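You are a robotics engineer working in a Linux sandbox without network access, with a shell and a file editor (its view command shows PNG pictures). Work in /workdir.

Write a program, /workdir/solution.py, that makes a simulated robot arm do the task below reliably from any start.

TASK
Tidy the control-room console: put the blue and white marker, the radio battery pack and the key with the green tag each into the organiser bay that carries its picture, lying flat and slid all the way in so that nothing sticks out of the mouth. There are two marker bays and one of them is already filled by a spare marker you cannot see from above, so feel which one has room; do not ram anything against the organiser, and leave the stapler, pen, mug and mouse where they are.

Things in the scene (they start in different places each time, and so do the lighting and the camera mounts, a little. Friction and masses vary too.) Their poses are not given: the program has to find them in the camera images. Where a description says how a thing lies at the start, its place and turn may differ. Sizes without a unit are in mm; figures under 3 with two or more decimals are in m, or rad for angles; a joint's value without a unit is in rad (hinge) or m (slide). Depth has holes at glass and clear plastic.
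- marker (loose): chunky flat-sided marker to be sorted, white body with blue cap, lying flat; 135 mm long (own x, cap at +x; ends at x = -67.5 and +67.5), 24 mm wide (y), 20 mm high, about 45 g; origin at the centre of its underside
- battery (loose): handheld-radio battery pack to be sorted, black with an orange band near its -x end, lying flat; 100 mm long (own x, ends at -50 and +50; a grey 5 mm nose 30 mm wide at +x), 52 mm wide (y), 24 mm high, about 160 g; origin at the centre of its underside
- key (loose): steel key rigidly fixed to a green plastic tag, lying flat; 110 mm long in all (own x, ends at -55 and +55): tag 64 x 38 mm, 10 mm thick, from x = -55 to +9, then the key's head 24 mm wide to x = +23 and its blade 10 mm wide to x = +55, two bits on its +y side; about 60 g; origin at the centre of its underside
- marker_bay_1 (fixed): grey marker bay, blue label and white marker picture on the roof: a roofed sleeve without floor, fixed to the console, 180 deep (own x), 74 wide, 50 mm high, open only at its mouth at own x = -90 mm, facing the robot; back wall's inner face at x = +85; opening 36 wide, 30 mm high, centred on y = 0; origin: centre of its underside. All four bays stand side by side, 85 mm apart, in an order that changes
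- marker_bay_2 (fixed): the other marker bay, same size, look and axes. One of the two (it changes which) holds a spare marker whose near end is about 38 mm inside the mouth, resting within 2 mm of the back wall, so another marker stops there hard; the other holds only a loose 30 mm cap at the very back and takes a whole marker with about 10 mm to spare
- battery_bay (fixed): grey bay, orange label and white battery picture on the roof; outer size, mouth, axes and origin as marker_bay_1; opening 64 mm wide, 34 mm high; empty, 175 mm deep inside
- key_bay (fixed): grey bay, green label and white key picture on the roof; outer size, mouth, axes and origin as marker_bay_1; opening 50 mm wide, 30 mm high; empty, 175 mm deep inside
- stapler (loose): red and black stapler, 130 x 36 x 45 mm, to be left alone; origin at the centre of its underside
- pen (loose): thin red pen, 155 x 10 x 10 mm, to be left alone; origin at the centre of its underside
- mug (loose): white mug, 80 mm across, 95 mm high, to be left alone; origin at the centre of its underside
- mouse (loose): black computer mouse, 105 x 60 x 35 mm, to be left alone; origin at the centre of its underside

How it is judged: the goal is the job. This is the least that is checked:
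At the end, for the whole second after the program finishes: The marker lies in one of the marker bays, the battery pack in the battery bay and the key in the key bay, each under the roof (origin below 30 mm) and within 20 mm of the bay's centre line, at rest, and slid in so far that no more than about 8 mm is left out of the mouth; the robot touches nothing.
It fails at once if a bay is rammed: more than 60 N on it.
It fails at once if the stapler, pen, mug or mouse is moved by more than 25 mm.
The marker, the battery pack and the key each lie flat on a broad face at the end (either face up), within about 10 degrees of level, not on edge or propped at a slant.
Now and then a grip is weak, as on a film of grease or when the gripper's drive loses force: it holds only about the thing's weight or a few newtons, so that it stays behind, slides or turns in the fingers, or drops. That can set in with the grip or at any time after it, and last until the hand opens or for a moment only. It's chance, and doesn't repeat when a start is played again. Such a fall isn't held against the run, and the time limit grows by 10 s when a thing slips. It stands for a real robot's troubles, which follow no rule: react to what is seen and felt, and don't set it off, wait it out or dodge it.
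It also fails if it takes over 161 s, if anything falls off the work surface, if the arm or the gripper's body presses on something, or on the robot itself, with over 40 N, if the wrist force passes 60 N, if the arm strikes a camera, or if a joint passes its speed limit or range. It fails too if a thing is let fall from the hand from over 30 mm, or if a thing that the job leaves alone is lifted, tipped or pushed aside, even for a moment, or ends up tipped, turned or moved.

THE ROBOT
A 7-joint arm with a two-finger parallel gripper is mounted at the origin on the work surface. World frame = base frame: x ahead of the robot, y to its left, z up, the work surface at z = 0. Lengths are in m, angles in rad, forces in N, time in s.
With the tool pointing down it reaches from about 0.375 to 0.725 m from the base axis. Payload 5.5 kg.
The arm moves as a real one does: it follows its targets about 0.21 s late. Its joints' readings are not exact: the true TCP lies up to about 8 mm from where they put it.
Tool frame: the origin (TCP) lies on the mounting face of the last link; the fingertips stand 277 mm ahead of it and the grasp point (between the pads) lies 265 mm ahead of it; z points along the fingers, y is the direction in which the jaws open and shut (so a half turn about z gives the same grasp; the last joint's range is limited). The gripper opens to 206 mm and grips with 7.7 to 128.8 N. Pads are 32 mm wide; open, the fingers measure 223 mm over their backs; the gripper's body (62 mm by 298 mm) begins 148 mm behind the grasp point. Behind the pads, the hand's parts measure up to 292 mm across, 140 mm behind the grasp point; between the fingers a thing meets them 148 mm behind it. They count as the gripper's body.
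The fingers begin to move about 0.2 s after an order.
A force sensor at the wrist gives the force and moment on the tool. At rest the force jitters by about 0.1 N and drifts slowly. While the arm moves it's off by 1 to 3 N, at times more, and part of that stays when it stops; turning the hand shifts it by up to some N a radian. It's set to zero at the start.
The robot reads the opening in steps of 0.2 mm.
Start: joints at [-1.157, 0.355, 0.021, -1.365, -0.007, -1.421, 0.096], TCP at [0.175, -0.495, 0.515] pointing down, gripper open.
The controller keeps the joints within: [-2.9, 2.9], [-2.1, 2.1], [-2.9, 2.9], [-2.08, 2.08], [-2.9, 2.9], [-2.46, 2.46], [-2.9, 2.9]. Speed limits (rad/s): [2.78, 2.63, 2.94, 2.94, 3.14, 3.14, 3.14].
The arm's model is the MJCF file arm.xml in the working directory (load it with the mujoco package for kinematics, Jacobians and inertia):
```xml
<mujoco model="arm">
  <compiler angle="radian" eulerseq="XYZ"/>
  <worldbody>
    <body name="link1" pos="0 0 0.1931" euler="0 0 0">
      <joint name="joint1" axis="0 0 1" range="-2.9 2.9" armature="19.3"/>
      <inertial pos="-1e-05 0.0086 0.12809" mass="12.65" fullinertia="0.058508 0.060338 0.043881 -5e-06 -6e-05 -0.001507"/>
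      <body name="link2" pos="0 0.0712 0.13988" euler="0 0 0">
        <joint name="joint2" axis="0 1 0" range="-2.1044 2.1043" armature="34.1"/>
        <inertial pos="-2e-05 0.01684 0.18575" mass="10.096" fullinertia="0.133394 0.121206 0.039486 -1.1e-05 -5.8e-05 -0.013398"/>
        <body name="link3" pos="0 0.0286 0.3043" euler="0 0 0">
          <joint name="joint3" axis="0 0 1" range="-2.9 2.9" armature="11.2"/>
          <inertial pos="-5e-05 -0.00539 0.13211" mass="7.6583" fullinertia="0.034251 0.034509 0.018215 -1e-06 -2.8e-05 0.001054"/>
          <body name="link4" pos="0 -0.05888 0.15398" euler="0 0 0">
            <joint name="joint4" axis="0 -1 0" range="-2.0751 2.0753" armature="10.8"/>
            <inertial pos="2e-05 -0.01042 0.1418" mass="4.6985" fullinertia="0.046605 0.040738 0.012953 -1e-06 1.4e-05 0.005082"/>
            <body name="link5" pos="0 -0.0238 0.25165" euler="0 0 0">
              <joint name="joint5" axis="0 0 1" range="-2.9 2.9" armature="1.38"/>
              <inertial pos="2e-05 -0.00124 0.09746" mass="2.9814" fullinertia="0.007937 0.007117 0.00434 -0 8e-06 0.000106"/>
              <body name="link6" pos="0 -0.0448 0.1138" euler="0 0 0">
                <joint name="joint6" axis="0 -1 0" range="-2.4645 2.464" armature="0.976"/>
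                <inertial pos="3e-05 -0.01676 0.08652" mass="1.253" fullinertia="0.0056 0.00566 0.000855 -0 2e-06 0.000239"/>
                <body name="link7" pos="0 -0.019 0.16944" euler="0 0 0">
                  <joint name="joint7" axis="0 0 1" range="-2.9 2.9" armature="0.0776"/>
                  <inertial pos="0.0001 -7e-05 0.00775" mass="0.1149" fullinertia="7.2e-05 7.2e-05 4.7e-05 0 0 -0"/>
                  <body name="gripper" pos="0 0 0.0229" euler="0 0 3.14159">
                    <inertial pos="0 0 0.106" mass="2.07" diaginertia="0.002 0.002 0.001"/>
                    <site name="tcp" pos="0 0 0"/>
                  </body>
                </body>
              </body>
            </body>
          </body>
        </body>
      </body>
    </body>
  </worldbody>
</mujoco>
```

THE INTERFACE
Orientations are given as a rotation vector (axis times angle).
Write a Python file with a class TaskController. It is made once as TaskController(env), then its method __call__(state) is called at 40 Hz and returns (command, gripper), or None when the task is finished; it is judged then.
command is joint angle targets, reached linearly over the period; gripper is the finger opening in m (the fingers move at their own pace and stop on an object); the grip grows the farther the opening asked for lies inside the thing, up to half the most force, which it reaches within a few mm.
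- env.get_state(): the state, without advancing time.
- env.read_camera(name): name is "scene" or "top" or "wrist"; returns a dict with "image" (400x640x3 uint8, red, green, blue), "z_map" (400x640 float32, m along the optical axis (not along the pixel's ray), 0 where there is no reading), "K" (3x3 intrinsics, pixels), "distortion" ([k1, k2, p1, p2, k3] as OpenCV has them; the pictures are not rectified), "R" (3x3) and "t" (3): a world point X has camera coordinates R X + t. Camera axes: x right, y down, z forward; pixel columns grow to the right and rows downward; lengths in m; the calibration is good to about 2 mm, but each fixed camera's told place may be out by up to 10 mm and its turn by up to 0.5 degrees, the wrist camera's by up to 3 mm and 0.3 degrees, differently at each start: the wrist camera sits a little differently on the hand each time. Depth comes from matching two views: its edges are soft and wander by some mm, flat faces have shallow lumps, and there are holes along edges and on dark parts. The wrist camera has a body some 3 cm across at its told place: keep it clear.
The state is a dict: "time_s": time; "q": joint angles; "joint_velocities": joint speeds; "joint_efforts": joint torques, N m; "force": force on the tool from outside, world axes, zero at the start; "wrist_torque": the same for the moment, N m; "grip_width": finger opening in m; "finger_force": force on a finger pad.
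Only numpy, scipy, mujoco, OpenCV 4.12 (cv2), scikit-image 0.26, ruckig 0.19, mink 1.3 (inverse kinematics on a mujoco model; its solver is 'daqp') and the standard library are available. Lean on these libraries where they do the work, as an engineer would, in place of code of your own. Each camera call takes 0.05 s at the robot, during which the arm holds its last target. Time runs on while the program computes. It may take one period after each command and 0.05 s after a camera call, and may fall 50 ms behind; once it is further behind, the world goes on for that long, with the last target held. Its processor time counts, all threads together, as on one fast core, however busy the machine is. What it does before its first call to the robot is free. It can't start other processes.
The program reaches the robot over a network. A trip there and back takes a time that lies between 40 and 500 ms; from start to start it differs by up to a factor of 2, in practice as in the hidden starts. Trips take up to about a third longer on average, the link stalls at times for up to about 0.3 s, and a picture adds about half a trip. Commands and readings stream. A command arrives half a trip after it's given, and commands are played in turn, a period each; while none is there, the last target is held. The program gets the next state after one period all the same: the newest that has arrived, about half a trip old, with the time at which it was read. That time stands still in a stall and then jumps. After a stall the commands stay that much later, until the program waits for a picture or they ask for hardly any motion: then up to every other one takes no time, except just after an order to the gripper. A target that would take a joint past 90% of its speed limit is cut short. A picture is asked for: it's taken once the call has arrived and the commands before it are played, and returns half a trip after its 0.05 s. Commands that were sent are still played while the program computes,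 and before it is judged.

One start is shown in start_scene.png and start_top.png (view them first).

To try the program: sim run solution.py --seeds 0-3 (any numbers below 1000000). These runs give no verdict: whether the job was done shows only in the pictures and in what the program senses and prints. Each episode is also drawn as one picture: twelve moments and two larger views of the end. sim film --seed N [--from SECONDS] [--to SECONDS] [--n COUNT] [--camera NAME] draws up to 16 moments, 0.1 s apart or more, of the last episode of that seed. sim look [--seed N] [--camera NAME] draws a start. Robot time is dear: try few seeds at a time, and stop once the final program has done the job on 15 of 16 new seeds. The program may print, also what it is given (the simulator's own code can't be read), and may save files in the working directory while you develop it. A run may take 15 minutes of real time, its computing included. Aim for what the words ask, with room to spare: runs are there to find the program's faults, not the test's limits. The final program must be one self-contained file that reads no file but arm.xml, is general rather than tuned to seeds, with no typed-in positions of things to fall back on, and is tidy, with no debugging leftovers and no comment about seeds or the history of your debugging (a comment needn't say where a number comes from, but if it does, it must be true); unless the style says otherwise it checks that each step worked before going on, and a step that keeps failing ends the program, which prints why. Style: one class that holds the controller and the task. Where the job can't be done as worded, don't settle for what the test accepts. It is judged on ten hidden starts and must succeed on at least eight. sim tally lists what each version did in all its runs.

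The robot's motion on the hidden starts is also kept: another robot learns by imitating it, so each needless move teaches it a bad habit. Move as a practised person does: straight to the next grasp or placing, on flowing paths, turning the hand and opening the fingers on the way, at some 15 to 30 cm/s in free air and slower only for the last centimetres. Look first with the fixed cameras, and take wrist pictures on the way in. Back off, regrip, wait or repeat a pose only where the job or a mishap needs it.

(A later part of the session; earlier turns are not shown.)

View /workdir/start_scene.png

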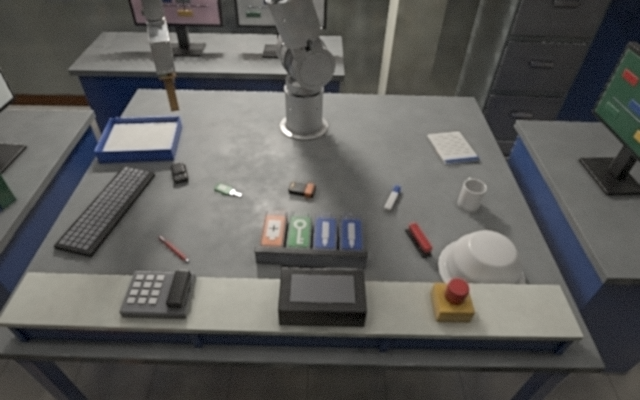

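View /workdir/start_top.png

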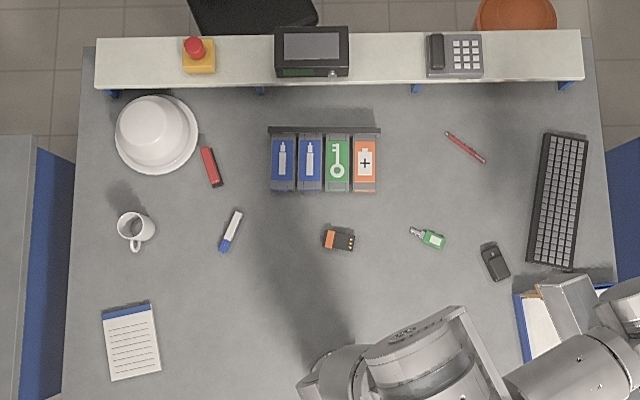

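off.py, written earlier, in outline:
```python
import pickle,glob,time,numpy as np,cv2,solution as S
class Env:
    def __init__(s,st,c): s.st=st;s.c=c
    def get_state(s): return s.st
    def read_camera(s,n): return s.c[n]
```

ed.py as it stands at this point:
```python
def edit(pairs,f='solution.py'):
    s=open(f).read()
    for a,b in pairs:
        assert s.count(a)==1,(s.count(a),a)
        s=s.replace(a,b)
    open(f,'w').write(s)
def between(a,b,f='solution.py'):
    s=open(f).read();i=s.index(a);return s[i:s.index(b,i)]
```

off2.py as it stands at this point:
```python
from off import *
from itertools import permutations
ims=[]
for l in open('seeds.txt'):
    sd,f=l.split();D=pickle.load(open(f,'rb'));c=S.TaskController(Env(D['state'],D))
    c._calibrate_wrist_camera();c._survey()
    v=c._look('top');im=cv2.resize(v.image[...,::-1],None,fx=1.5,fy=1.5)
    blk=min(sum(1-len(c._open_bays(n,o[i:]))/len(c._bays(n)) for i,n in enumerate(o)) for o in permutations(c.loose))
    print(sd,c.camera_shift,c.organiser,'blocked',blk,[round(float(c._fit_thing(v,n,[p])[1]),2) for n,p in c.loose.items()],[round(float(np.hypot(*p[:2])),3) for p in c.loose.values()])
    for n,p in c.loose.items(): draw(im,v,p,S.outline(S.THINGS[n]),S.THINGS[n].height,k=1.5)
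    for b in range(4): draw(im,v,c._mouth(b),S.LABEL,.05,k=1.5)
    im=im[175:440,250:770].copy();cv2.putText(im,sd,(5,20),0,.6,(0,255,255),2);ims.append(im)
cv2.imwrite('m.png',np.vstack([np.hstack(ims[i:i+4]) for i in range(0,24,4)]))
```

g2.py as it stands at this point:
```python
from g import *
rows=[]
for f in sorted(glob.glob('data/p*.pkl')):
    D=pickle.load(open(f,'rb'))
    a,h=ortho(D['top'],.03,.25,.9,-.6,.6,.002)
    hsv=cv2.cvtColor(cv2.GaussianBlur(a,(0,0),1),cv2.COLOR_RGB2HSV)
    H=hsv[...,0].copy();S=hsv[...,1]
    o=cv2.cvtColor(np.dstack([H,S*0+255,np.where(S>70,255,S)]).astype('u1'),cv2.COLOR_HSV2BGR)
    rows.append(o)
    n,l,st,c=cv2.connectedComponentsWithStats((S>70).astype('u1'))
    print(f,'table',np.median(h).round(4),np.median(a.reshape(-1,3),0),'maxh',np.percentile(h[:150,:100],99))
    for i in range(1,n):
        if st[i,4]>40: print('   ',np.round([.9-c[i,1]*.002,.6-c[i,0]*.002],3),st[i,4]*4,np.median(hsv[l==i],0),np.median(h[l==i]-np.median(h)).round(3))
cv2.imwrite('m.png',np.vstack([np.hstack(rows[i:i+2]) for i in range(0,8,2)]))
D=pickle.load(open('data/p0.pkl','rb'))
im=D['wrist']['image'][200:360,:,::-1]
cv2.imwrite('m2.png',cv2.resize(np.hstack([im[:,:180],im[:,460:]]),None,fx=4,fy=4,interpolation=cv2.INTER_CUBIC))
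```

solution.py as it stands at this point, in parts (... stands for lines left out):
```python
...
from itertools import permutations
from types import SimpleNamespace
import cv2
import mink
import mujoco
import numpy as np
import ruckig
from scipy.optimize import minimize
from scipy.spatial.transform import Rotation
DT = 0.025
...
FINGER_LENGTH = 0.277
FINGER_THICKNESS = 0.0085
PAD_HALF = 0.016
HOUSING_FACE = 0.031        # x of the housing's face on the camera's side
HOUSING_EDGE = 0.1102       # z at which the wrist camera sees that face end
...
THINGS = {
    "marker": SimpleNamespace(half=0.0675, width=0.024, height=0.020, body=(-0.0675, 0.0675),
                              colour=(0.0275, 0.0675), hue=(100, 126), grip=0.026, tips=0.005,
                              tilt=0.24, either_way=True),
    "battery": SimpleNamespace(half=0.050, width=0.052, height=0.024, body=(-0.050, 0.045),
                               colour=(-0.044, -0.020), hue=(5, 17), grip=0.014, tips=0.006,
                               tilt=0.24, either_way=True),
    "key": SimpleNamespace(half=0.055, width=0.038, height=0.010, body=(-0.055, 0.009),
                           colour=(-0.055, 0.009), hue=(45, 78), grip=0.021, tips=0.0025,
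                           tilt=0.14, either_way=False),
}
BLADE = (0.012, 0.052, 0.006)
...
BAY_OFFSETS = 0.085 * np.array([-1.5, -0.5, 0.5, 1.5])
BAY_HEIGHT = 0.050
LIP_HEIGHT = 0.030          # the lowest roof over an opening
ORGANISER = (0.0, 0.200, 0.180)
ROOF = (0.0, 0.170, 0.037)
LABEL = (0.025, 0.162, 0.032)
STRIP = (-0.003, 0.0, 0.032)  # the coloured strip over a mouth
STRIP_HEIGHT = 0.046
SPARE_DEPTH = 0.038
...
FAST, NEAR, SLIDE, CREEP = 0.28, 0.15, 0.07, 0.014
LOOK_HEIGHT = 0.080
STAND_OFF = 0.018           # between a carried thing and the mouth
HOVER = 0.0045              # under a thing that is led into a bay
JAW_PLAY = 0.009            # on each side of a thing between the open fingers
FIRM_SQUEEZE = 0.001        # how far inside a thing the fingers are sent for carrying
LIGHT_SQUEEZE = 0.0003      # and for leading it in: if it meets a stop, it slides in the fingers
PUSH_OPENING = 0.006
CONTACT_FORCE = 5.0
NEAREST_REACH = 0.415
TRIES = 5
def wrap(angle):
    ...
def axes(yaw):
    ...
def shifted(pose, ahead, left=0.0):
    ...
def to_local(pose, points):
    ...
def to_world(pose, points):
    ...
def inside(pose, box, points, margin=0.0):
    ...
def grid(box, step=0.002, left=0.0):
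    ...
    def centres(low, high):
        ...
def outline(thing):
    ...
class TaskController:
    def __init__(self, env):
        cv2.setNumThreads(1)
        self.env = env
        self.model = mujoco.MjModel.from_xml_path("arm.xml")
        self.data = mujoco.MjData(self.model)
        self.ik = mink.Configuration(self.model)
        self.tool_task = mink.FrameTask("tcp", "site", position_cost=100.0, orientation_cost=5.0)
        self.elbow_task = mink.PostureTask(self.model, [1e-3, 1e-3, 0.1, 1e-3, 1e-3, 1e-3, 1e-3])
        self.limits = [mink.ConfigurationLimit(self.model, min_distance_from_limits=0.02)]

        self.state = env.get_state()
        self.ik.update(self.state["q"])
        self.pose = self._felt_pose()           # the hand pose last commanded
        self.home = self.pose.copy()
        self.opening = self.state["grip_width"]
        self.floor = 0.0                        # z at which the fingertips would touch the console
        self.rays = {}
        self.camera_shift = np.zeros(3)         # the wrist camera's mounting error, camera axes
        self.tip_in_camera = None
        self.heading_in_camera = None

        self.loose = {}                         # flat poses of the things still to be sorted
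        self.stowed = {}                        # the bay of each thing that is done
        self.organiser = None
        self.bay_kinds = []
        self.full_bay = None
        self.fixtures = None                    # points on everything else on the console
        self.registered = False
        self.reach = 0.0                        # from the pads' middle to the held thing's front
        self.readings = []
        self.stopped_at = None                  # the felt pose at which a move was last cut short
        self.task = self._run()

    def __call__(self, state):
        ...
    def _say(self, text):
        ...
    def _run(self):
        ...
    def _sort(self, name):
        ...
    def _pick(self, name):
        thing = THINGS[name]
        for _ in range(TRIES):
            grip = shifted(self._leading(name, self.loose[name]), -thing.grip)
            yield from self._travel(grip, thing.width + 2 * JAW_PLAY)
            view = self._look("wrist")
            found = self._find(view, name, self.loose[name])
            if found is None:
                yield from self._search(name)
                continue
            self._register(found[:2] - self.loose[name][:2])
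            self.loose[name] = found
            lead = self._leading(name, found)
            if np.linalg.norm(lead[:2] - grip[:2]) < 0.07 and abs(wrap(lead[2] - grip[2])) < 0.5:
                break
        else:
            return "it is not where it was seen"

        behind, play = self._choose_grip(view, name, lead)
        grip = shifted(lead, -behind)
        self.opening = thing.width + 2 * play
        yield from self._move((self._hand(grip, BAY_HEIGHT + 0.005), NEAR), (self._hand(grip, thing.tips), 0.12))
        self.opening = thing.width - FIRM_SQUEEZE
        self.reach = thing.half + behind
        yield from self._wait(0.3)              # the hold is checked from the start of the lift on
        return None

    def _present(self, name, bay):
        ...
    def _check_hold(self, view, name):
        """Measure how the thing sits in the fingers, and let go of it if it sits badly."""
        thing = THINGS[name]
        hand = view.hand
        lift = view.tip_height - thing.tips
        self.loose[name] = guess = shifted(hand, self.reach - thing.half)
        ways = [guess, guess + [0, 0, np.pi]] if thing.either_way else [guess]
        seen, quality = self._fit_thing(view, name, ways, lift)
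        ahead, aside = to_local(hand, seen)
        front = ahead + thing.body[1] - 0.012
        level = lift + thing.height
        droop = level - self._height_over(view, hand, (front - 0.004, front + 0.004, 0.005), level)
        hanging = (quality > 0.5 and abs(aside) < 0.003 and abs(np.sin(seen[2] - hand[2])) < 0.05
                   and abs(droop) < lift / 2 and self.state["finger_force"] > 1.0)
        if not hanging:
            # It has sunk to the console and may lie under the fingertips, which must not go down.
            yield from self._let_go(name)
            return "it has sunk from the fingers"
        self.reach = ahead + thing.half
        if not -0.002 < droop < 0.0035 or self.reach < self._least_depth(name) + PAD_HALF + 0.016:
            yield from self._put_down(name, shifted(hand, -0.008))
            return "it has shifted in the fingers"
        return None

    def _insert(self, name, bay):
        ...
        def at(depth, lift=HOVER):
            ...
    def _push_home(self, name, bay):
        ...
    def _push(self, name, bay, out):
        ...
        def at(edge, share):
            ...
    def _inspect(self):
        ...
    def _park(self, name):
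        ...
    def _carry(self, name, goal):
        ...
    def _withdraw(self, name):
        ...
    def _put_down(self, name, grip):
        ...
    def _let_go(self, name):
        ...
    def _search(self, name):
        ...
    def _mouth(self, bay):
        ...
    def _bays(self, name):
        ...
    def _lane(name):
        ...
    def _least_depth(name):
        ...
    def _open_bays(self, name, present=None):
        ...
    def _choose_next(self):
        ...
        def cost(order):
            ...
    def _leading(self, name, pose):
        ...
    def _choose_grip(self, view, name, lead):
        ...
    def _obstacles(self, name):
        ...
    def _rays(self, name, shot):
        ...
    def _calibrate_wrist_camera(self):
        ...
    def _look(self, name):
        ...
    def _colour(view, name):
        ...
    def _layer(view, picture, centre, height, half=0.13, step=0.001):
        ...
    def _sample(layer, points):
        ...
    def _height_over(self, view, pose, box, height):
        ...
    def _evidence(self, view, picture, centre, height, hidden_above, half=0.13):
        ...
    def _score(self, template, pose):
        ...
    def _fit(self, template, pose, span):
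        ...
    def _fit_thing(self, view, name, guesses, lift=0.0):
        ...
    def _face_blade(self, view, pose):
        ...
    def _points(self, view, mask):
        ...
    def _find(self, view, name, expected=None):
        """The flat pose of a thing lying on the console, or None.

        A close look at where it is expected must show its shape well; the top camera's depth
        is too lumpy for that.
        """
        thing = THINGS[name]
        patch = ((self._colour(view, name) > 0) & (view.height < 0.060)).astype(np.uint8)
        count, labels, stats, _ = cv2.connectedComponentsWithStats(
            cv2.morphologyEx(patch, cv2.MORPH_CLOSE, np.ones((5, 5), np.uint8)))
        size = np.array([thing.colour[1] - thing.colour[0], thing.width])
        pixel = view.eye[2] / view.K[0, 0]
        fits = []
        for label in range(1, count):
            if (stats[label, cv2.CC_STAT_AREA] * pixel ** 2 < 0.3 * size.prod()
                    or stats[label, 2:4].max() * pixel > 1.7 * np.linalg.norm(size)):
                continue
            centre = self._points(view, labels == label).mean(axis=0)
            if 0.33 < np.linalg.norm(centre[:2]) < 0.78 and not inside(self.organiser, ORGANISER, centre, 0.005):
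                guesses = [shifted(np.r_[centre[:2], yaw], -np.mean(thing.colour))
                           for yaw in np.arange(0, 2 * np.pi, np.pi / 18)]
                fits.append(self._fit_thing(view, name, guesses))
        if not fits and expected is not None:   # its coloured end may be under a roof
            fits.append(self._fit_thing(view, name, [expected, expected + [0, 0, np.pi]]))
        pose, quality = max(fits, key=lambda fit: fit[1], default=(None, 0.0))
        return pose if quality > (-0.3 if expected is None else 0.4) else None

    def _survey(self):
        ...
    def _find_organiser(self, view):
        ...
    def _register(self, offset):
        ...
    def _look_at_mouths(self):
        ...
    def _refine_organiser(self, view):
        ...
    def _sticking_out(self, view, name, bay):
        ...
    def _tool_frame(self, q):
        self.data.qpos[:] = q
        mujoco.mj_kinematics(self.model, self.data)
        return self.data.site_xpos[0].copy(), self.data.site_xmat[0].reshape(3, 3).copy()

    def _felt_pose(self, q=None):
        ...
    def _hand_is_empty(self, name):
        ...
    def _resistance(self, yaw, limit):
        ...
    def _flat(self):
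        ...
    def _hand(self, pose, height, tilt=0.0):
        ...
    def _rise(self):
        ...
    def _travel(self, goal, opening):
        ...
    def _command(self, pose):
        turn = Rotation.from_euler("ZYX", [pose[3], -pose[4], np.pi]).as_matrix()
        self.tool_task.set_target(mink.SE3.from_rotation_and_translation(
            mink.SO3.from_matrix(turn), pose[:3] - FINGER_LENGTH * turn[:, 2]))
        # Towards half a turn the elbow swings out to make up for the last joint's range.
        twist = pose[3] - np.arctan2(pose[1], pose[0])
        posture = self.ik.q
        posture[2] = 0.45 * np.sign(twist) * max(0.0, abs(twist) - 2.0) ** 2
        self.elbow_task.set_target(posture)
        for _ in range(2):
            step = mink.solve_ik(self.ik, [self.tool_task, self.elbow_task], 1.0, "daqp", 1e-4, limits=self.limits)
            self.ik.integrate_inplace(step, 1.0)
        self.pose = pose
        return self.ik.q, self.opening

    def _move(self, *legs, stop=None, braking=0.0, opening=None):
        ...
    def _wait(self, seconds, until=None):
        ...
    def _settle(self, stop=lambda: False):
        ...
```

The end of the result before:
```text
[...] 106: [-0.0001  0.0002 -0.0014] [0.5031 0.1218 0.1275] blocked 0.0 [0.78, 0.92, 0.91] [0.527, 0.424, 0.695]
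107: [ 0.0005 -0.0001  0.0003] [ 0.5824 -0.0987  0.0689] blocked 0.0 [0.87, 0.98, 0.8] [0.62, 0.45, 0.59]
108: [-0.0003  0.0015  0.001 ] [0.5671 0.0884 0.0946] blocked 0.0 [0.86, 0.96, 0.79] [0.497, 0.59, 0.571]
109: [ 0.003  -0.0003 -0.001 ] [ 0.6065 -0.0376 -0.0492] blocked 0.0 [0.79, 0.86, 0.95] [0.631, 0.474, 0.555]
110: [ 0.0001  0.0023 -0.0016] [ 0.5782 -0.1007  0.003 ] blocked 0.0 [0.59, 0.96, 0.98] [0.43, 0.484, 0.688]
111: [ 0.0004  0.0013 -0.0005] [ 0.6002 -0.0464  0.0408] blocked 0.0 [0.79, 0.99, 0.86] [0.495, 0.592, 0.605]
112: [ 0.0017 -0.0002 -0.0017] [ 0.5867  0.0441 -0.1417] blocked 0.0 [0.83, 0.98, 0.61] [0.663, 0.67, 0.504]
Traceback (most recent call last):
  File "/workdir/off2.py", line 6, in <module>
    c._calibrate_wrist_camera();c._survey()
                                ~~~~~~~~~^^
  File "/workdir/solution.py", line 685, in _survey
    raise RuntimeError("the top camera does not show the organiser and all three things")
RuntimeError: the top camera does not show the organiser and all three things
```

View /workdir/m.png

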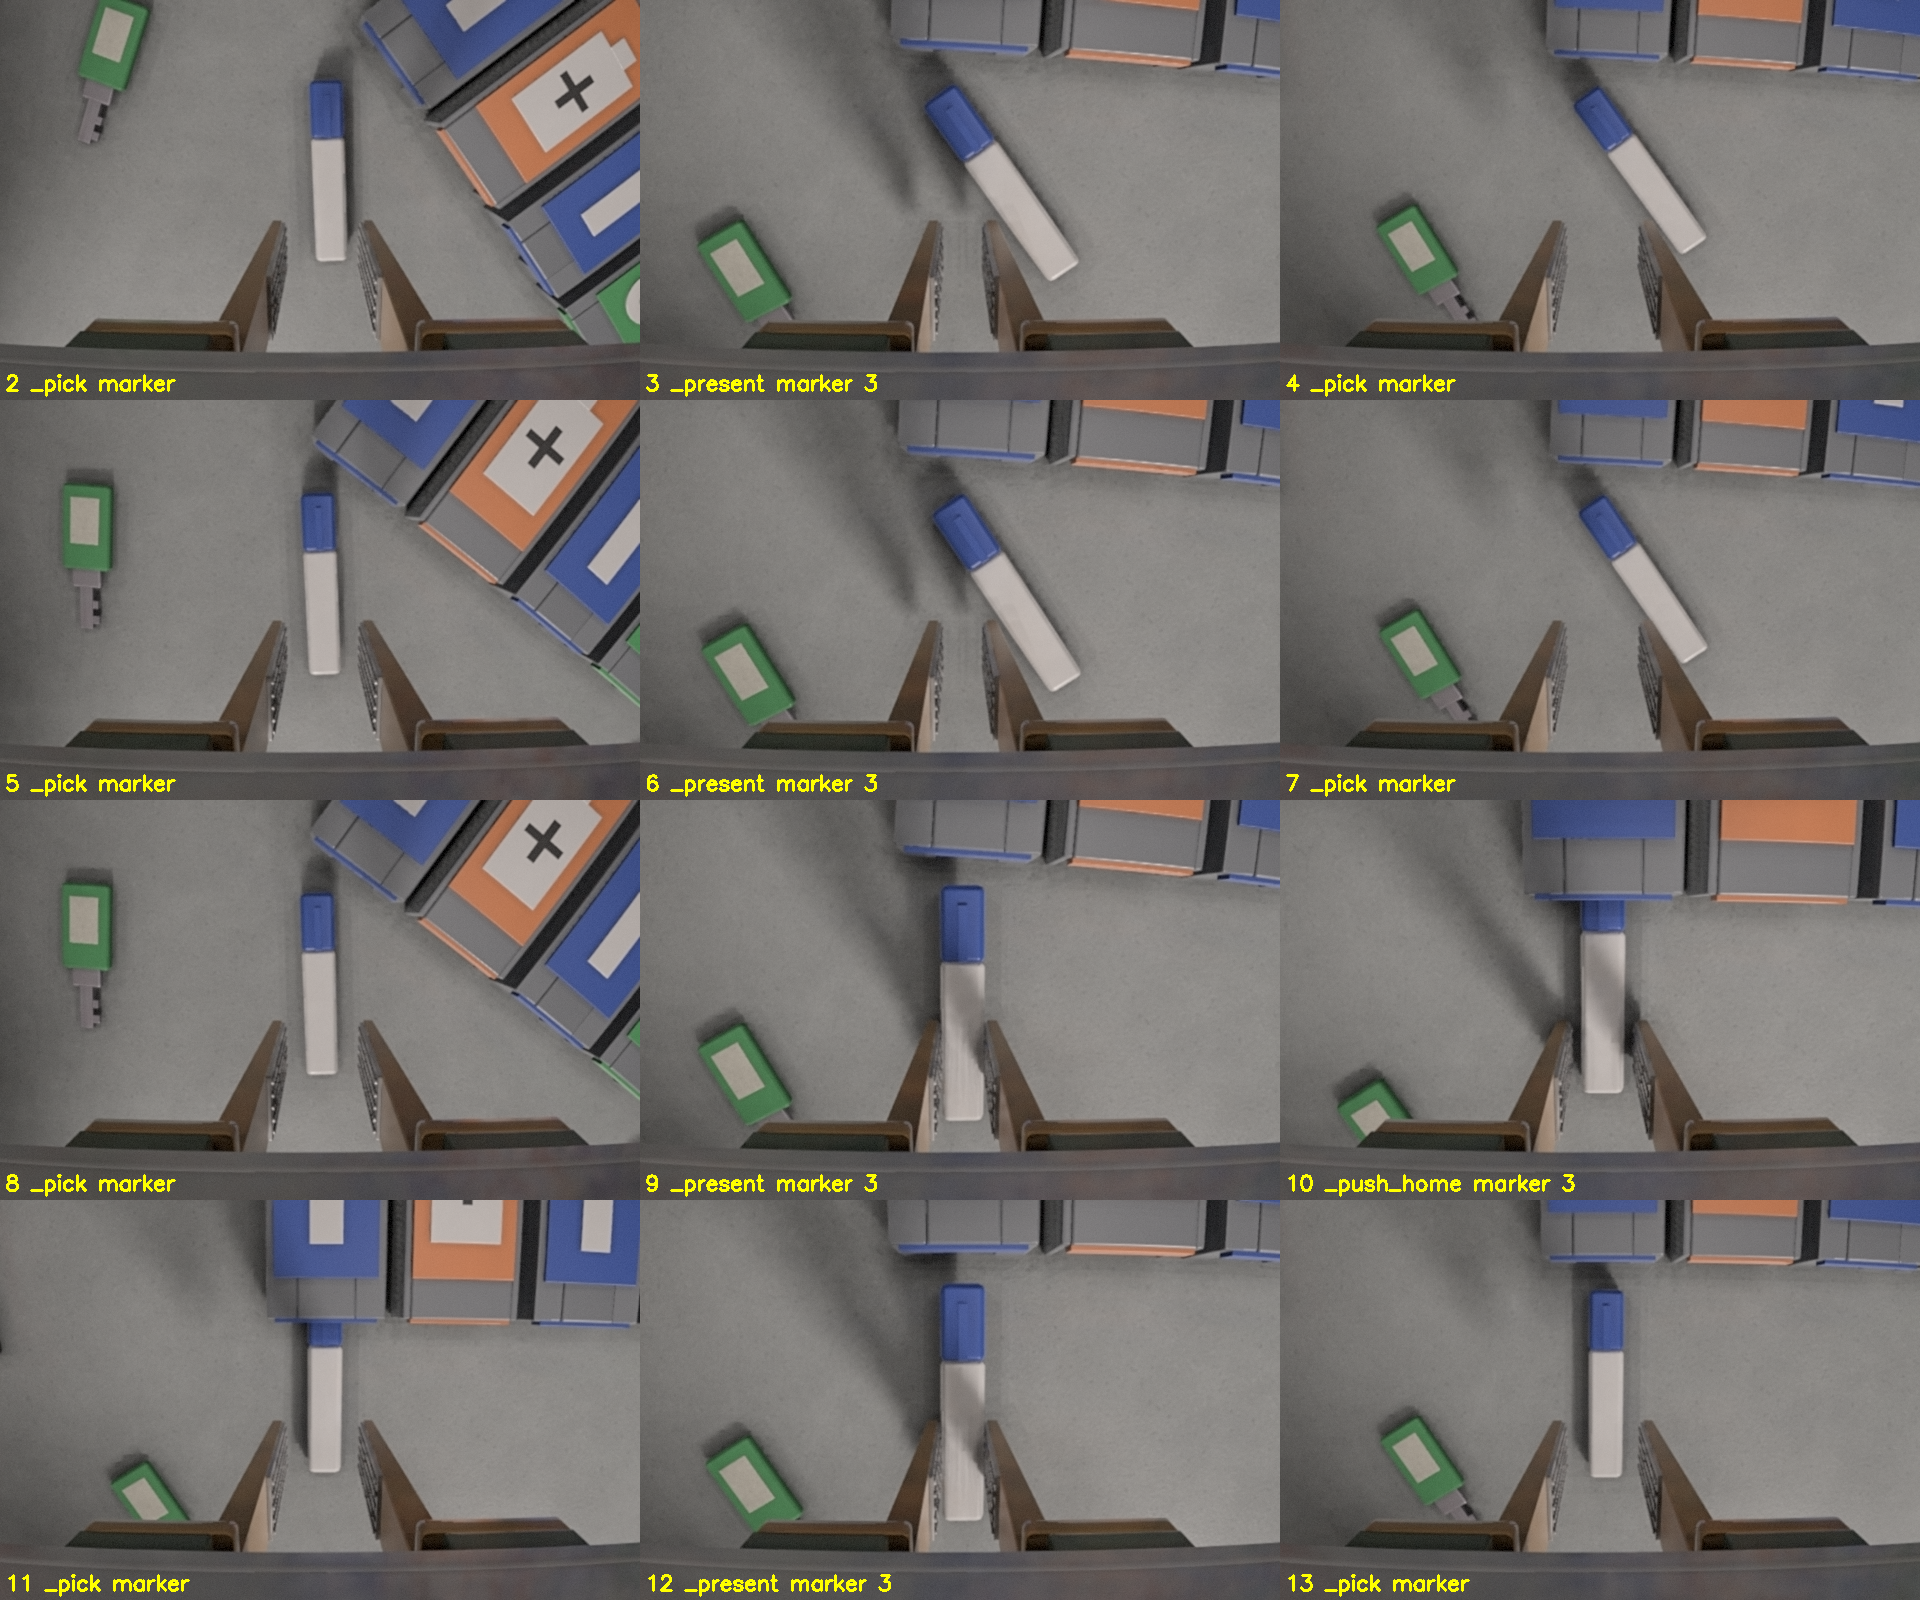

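```bash
cd /workdir; wc -l solution.py; cat > off3.py <<'E'
from off import *
ims=[]
for l in open('seeds.txt'):
    sd,f=l.split();D=pickle.load(open(f,'rb'));c=S.TaskController(Env(D['state'],D))
    try: c._survey()
    except RuntimeError:
        print(sd,c.organiser,c.bay_kinds,c.loose);v=c._look('top')
        col=np.dstack([np.clip(c._colour(v,n)*127+128,0,255) for n in ('marker','key','battery')]).astype('u1')
        ims.append(np.hstack([v.image[...,::-1],col,cv2.applyColorMap(np.clip(np.nan_to_num(v.height)*3500+40,0,255).astype('u1'),cv2.COLORMAP_TURBO)]))
cv2.imwrite('m.png',np.vstack(ims))
E
python off3.py
```

View /workdir/m.png

```text
877 solution.py
113: [ 0.5928 -0.0323  0.0291] ['marker', 'key', 'marker', 'battery'] {'marker': array([ 0.5019, -0.4296,  1.9245]), 'battery': array([0.4857, 0.3932, 2.7066]), 'key': None}
116: [0.574  0.0264 0.1315] ['key', 'marker', 'battery', 'marker'] {'marker': array([ 0.5851, -0.2926,  5.525 ]), 'battery': array([0.4913, 0.0411, 6.1707]), 'key': None}
```

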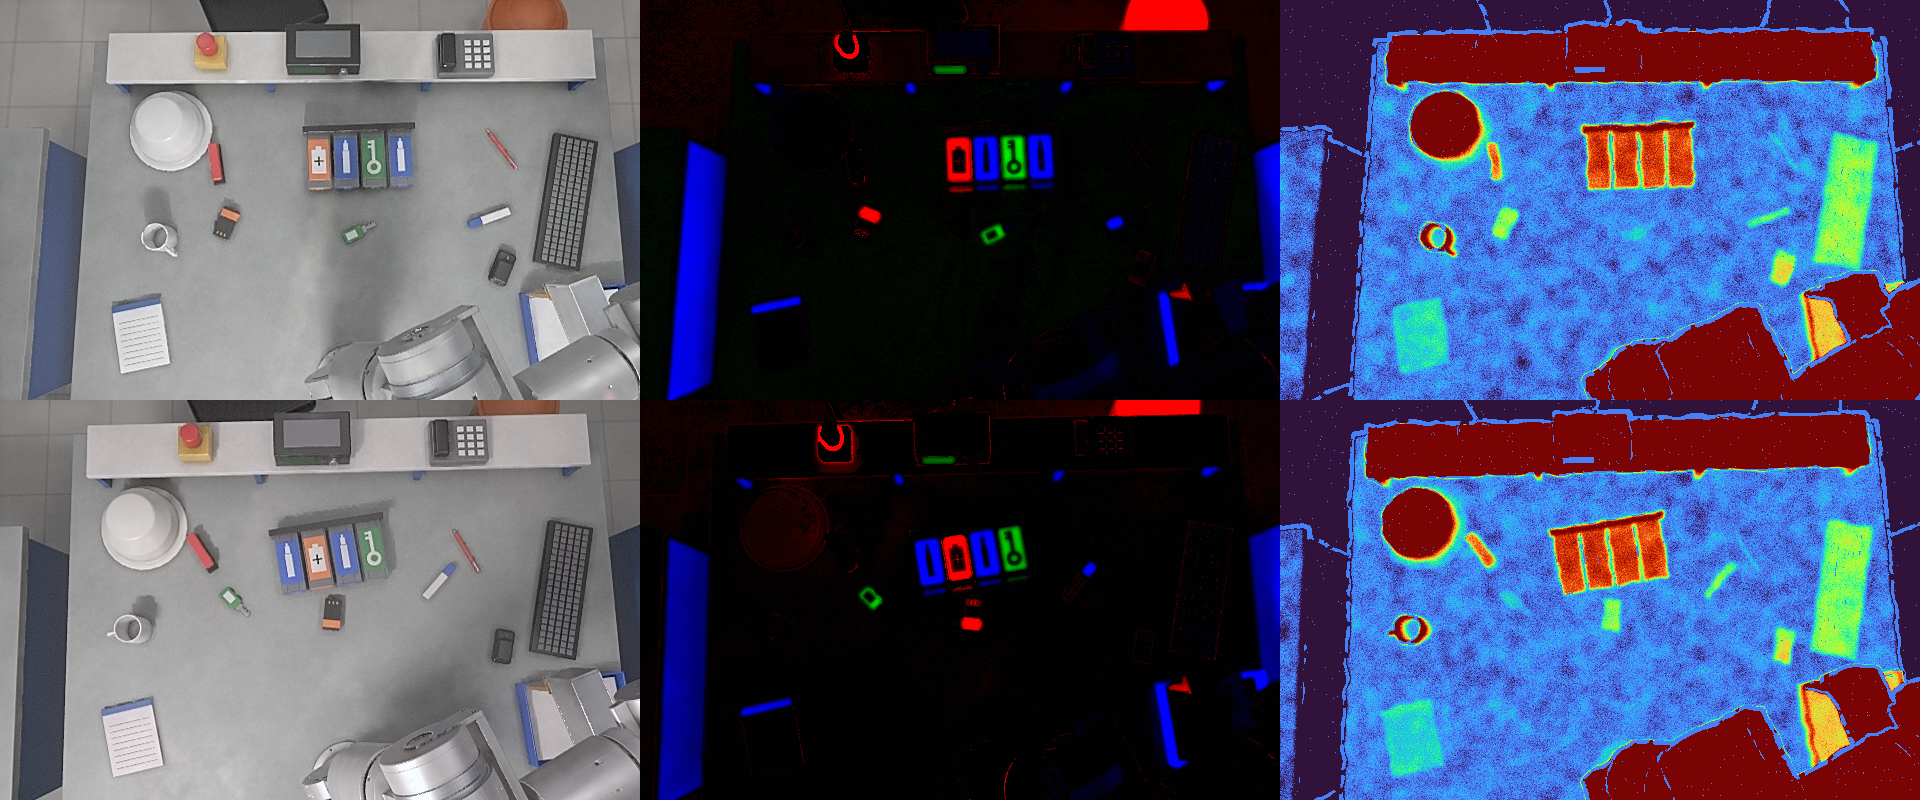

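```bash
cd /workdir; python - <<'E'
from ed import *
edit([
("        return pose if quality > (-0.3 if expected is None else 0.4) else None","        return pose if expected is None or quality > 0.4 else None"),
('''        self.model = mujoco.MjModel.from_xml_path("arm.xml")
''','''        spec = mujoco.MjSpec.from_file("arm.xml")
        spec.body("gripper").add_site(name="tips", pos=[0, 0, FINGER_LENGTH])
        self.model = spec.compile()
'''),
('mink.FrameTask("tcp"','mink.FrameTask("tips"'),
('''        self.tool_task.set_target(mink.SE3.from_rotation_and_translation(
            mink.SO3.from_matrix(turn), pose[:3] - FINGER_LENGTH * turn[:, 2]))
''','''        self.tool_task.set_target(mink.SE3.from_rotation_and_translation(mink.SO3.from_matrix(turn), pose[:3]))
'''),
("        return self.data.site_xpos[0].copy(), self.data.site_xmat[0].reshape(3, 3).copy()",
 "        site = self.data.site(\"tcp\")\n        return site.xpos.copy(), site.xmat.reshape(3, 3).copy()"),
("        self.reach = thing.half + behind\n","        self.reach = thing.half + behind\n        self.grip_tilt = self._felt_pose(self.ik.q)[4]\n"),
("        self.readings = []\n","        self.grip_tilt = 0.0                    # at its nearest reach the hand cannot stand upright\n        self.readings = []\n"),
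("        level = lift + thing.height\n","        level = lift + thing.height + front * (self._felt_pose(self.ik.q)[4] - self.grip_tilt)\n"),
])
E
python off2.py | tail -12
cat > ik2.py <<'E'
from off import *
st=pickle.load(open('data/p0.pkl','rb'))['state']
for tgt in ([.41,0,.005,0,0],[.40,0,.005,0,0],[.385,0,.005,0,0],[.385,0,.026,0,0],[.39,0.02,.005,1.5,0],[.41,0.02,.005,3.3,0],[.6,.4,.003,3.9,0],[.6,-.4,.003,-3.9,0],[.72,0,.003,3.3,0]):
    c=S.TaskController(Env(st,{}));tgt=np.array(tgt);Q=np.array([q for q,_ in c._move((tgt+[0,0,.08,0,0],.28),(tgt,.12))]);print(tgt,Q[-1],(np.abs(np.diff(Q,axis=0)).max(0)*40).round(1),c._felt_pose(Q[-1]))
E
python ik2.py
```

View /workdir/m.png

```text
101: [ 0.0005  0.0015 -0.0013] [ 0.6055 -0.1009  0.0273] blocked 0.0 [0.89, 0.94, 0.86] [0.427, 0.494, 0.573]
102: [ 0.     -0.0017  0.0018] [ 0.5783 -0.0213 -0.0572] blocked 0.0 [0.9, 0.98, 0.94] [0.57, 0.636, 0.448]
103: [ 0.0013  0.0012 -0.0002] [0.6271 0.0314 0.0718] blocked 0.0 [0.93, 0.87, 0.81] [0.481, 0.512, 0.536]
104: [-0.0006  0.0017 -0.001 ] [ 0.5969 -0.0016  0.1463] blocked 0.0 [0.78, 0.98, 0.94] [0.471, 0.474, 0.532]
105: [ 0.0024 -0.0003 -0.0014] [ 0.5922 -0.0709 -0.0643] blocked 0.0 [0.95, 0.96, 0.62] [0.672, 0.652, 0.539]
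106: [-0.0001  0.0002 -0.0014] [0.5031 0.1218 0.1275] blocked 0.0 [0.78, 0.92, 0.91] [0.527, 0.424, 0.695]
107: [ 0.0005 -0.0001  0.0003] [ 0.5824 -0.0987  0.0689] blocked 0.0 [0.87, 0.98, 0.8] [0.62, 0.45, 0.59]
108: [-0.0003  0.0015  0.001 ] [0.5671 0.0884 0.0946] blocked 0.0 [0.86, 0.96, 0.79] [0.497, 0.59, 0.571]
109: [ 0.003  -0.0003 -0.001 ] [ 0.6065 -0.0376 -0.0492] blocked 0.0 [0.79, 0.86, 0.95] [0.631, 0.474, 0.555]
110: [ 0.0001  0.0023 -0.0016] [ 0.5782 -0.1007  0.003 ] blocked 0.0 [0.59, 0.96, 0.98] [0.43, 0.484, 0.688]
111: [ 0.0004  0.0013 -0.0005] [ 0.6002 -0.0464  0.0408] blocked 0.0 [0.79, 0.99, 0.86] [0.495, 0.592, 0.605]
112: [ 0.0017 -0.0002 -0.0017] [ 0.5867  0.0441 -0.1417] blocked 0.0 [0.83, 0.98, 0.61] [0.663, 0.67, 0.504]
[0.41  0.    0.005 0.    0.   ] [ 0.1282  0.3967 -0.0178 -2.0551  0.0108 -0.6899  0.1034] [0.7 0.3 0.2 0.6 0.1 0.3 0.1] [ 0.41   0.     0.005  0.    -0.   ]
[0.4   0.    0.005 0.    0.   ] [ 0.1982  0.4051 -0.1029 -2.0551  0.0642 -0.6845  0.0538] [0.7 0.3 0.5 0.6 0.2 0.4 0.2] [ 0.4    -0.      0.005   0.     -0.0002]
[0.385 0.    0.005 0.    0.   ] [ 0.3029  0.4226 -0.2303 -2.0551  0.1497 -0.6796 -0.0245] [0.7 0.4 0.6 0.6 0.3 0.3 0.3] [ 0.385   0.      0.005   0.     -0.0004]
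[0.385 0.    0.026 0.    0.   ] [ 0.2596  0.36   -0.1711 -2.0551  0.0898 -0.7336  0.0325] [0.7 0.4 0.6 0.6 0.3 0.4 0.2] [ 0.385   0.      0.026   0.     -0.0003]
[0.39  0.02  0.005 1.5   0.   ] [ 0.3158  0.4155 -0.1835 -2.0551  0.1174 -0.6809 -1.4438] [0.6 0.3 0.5 0.6 0.3 0.4 0.7] [0.39  0.02  0.005 1.5   0.   ]
[0.41  0.02  0.005 3.3   0.   ] [ 0.0492  0.3953  0.2148 -2.0551 -0.1821 -0.7809 -2.88  ] [0.5 0.3 0.9 0.5 0.5 0.3 1.1] [ 0.4104  0.0202  0.0051 -3.0194  0.0663]
[0.6   0.4   0.003 3.9   0.   ] [ 0.2533  0.8681  0.7746 -1.2431 -0.5957 -1.2573 -2.8768] [0.6 0.4 1.3 0.5 0.9 0.4 0.8] [ 0.6     0.4     0.003  -2.3832  0.    ]
[ 0.6   -0.4    0.003 -3.9    0.   ] [-0.3492  1.5127 -1.6324 -0.6672  1.5859 -1.6521  2.88  ] [0.9 1.8 4.4 1.5 4.4 1.2 1.6] [ 0.6    -0.4     0.003   2.3858 -0.003 ]
[0.72  0.    0.003 3.3   0.   ] [-0.3282  0.8647  0.7605 -1.2438 -0.5852 -1.2517 -2.8703] [0.5 0.3 1.2 0.3 0.9 0.3 0.9] [ 0.72   -0.      0.003  -2.9832  0.    ]
Traceback (most recent call last):
  File "/workdir/off2.py", line 6, in <module>
    c._calibrate_wrist_camera();c._survey()
                                ~~~~~~~~~^^
  File "/workdir/solution.py", line 689, in _survey
    raise RuntimeError("the top camera does not show the organiser and all three things")
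RuntimeError: the top camera does not show the organiser and all three things
```

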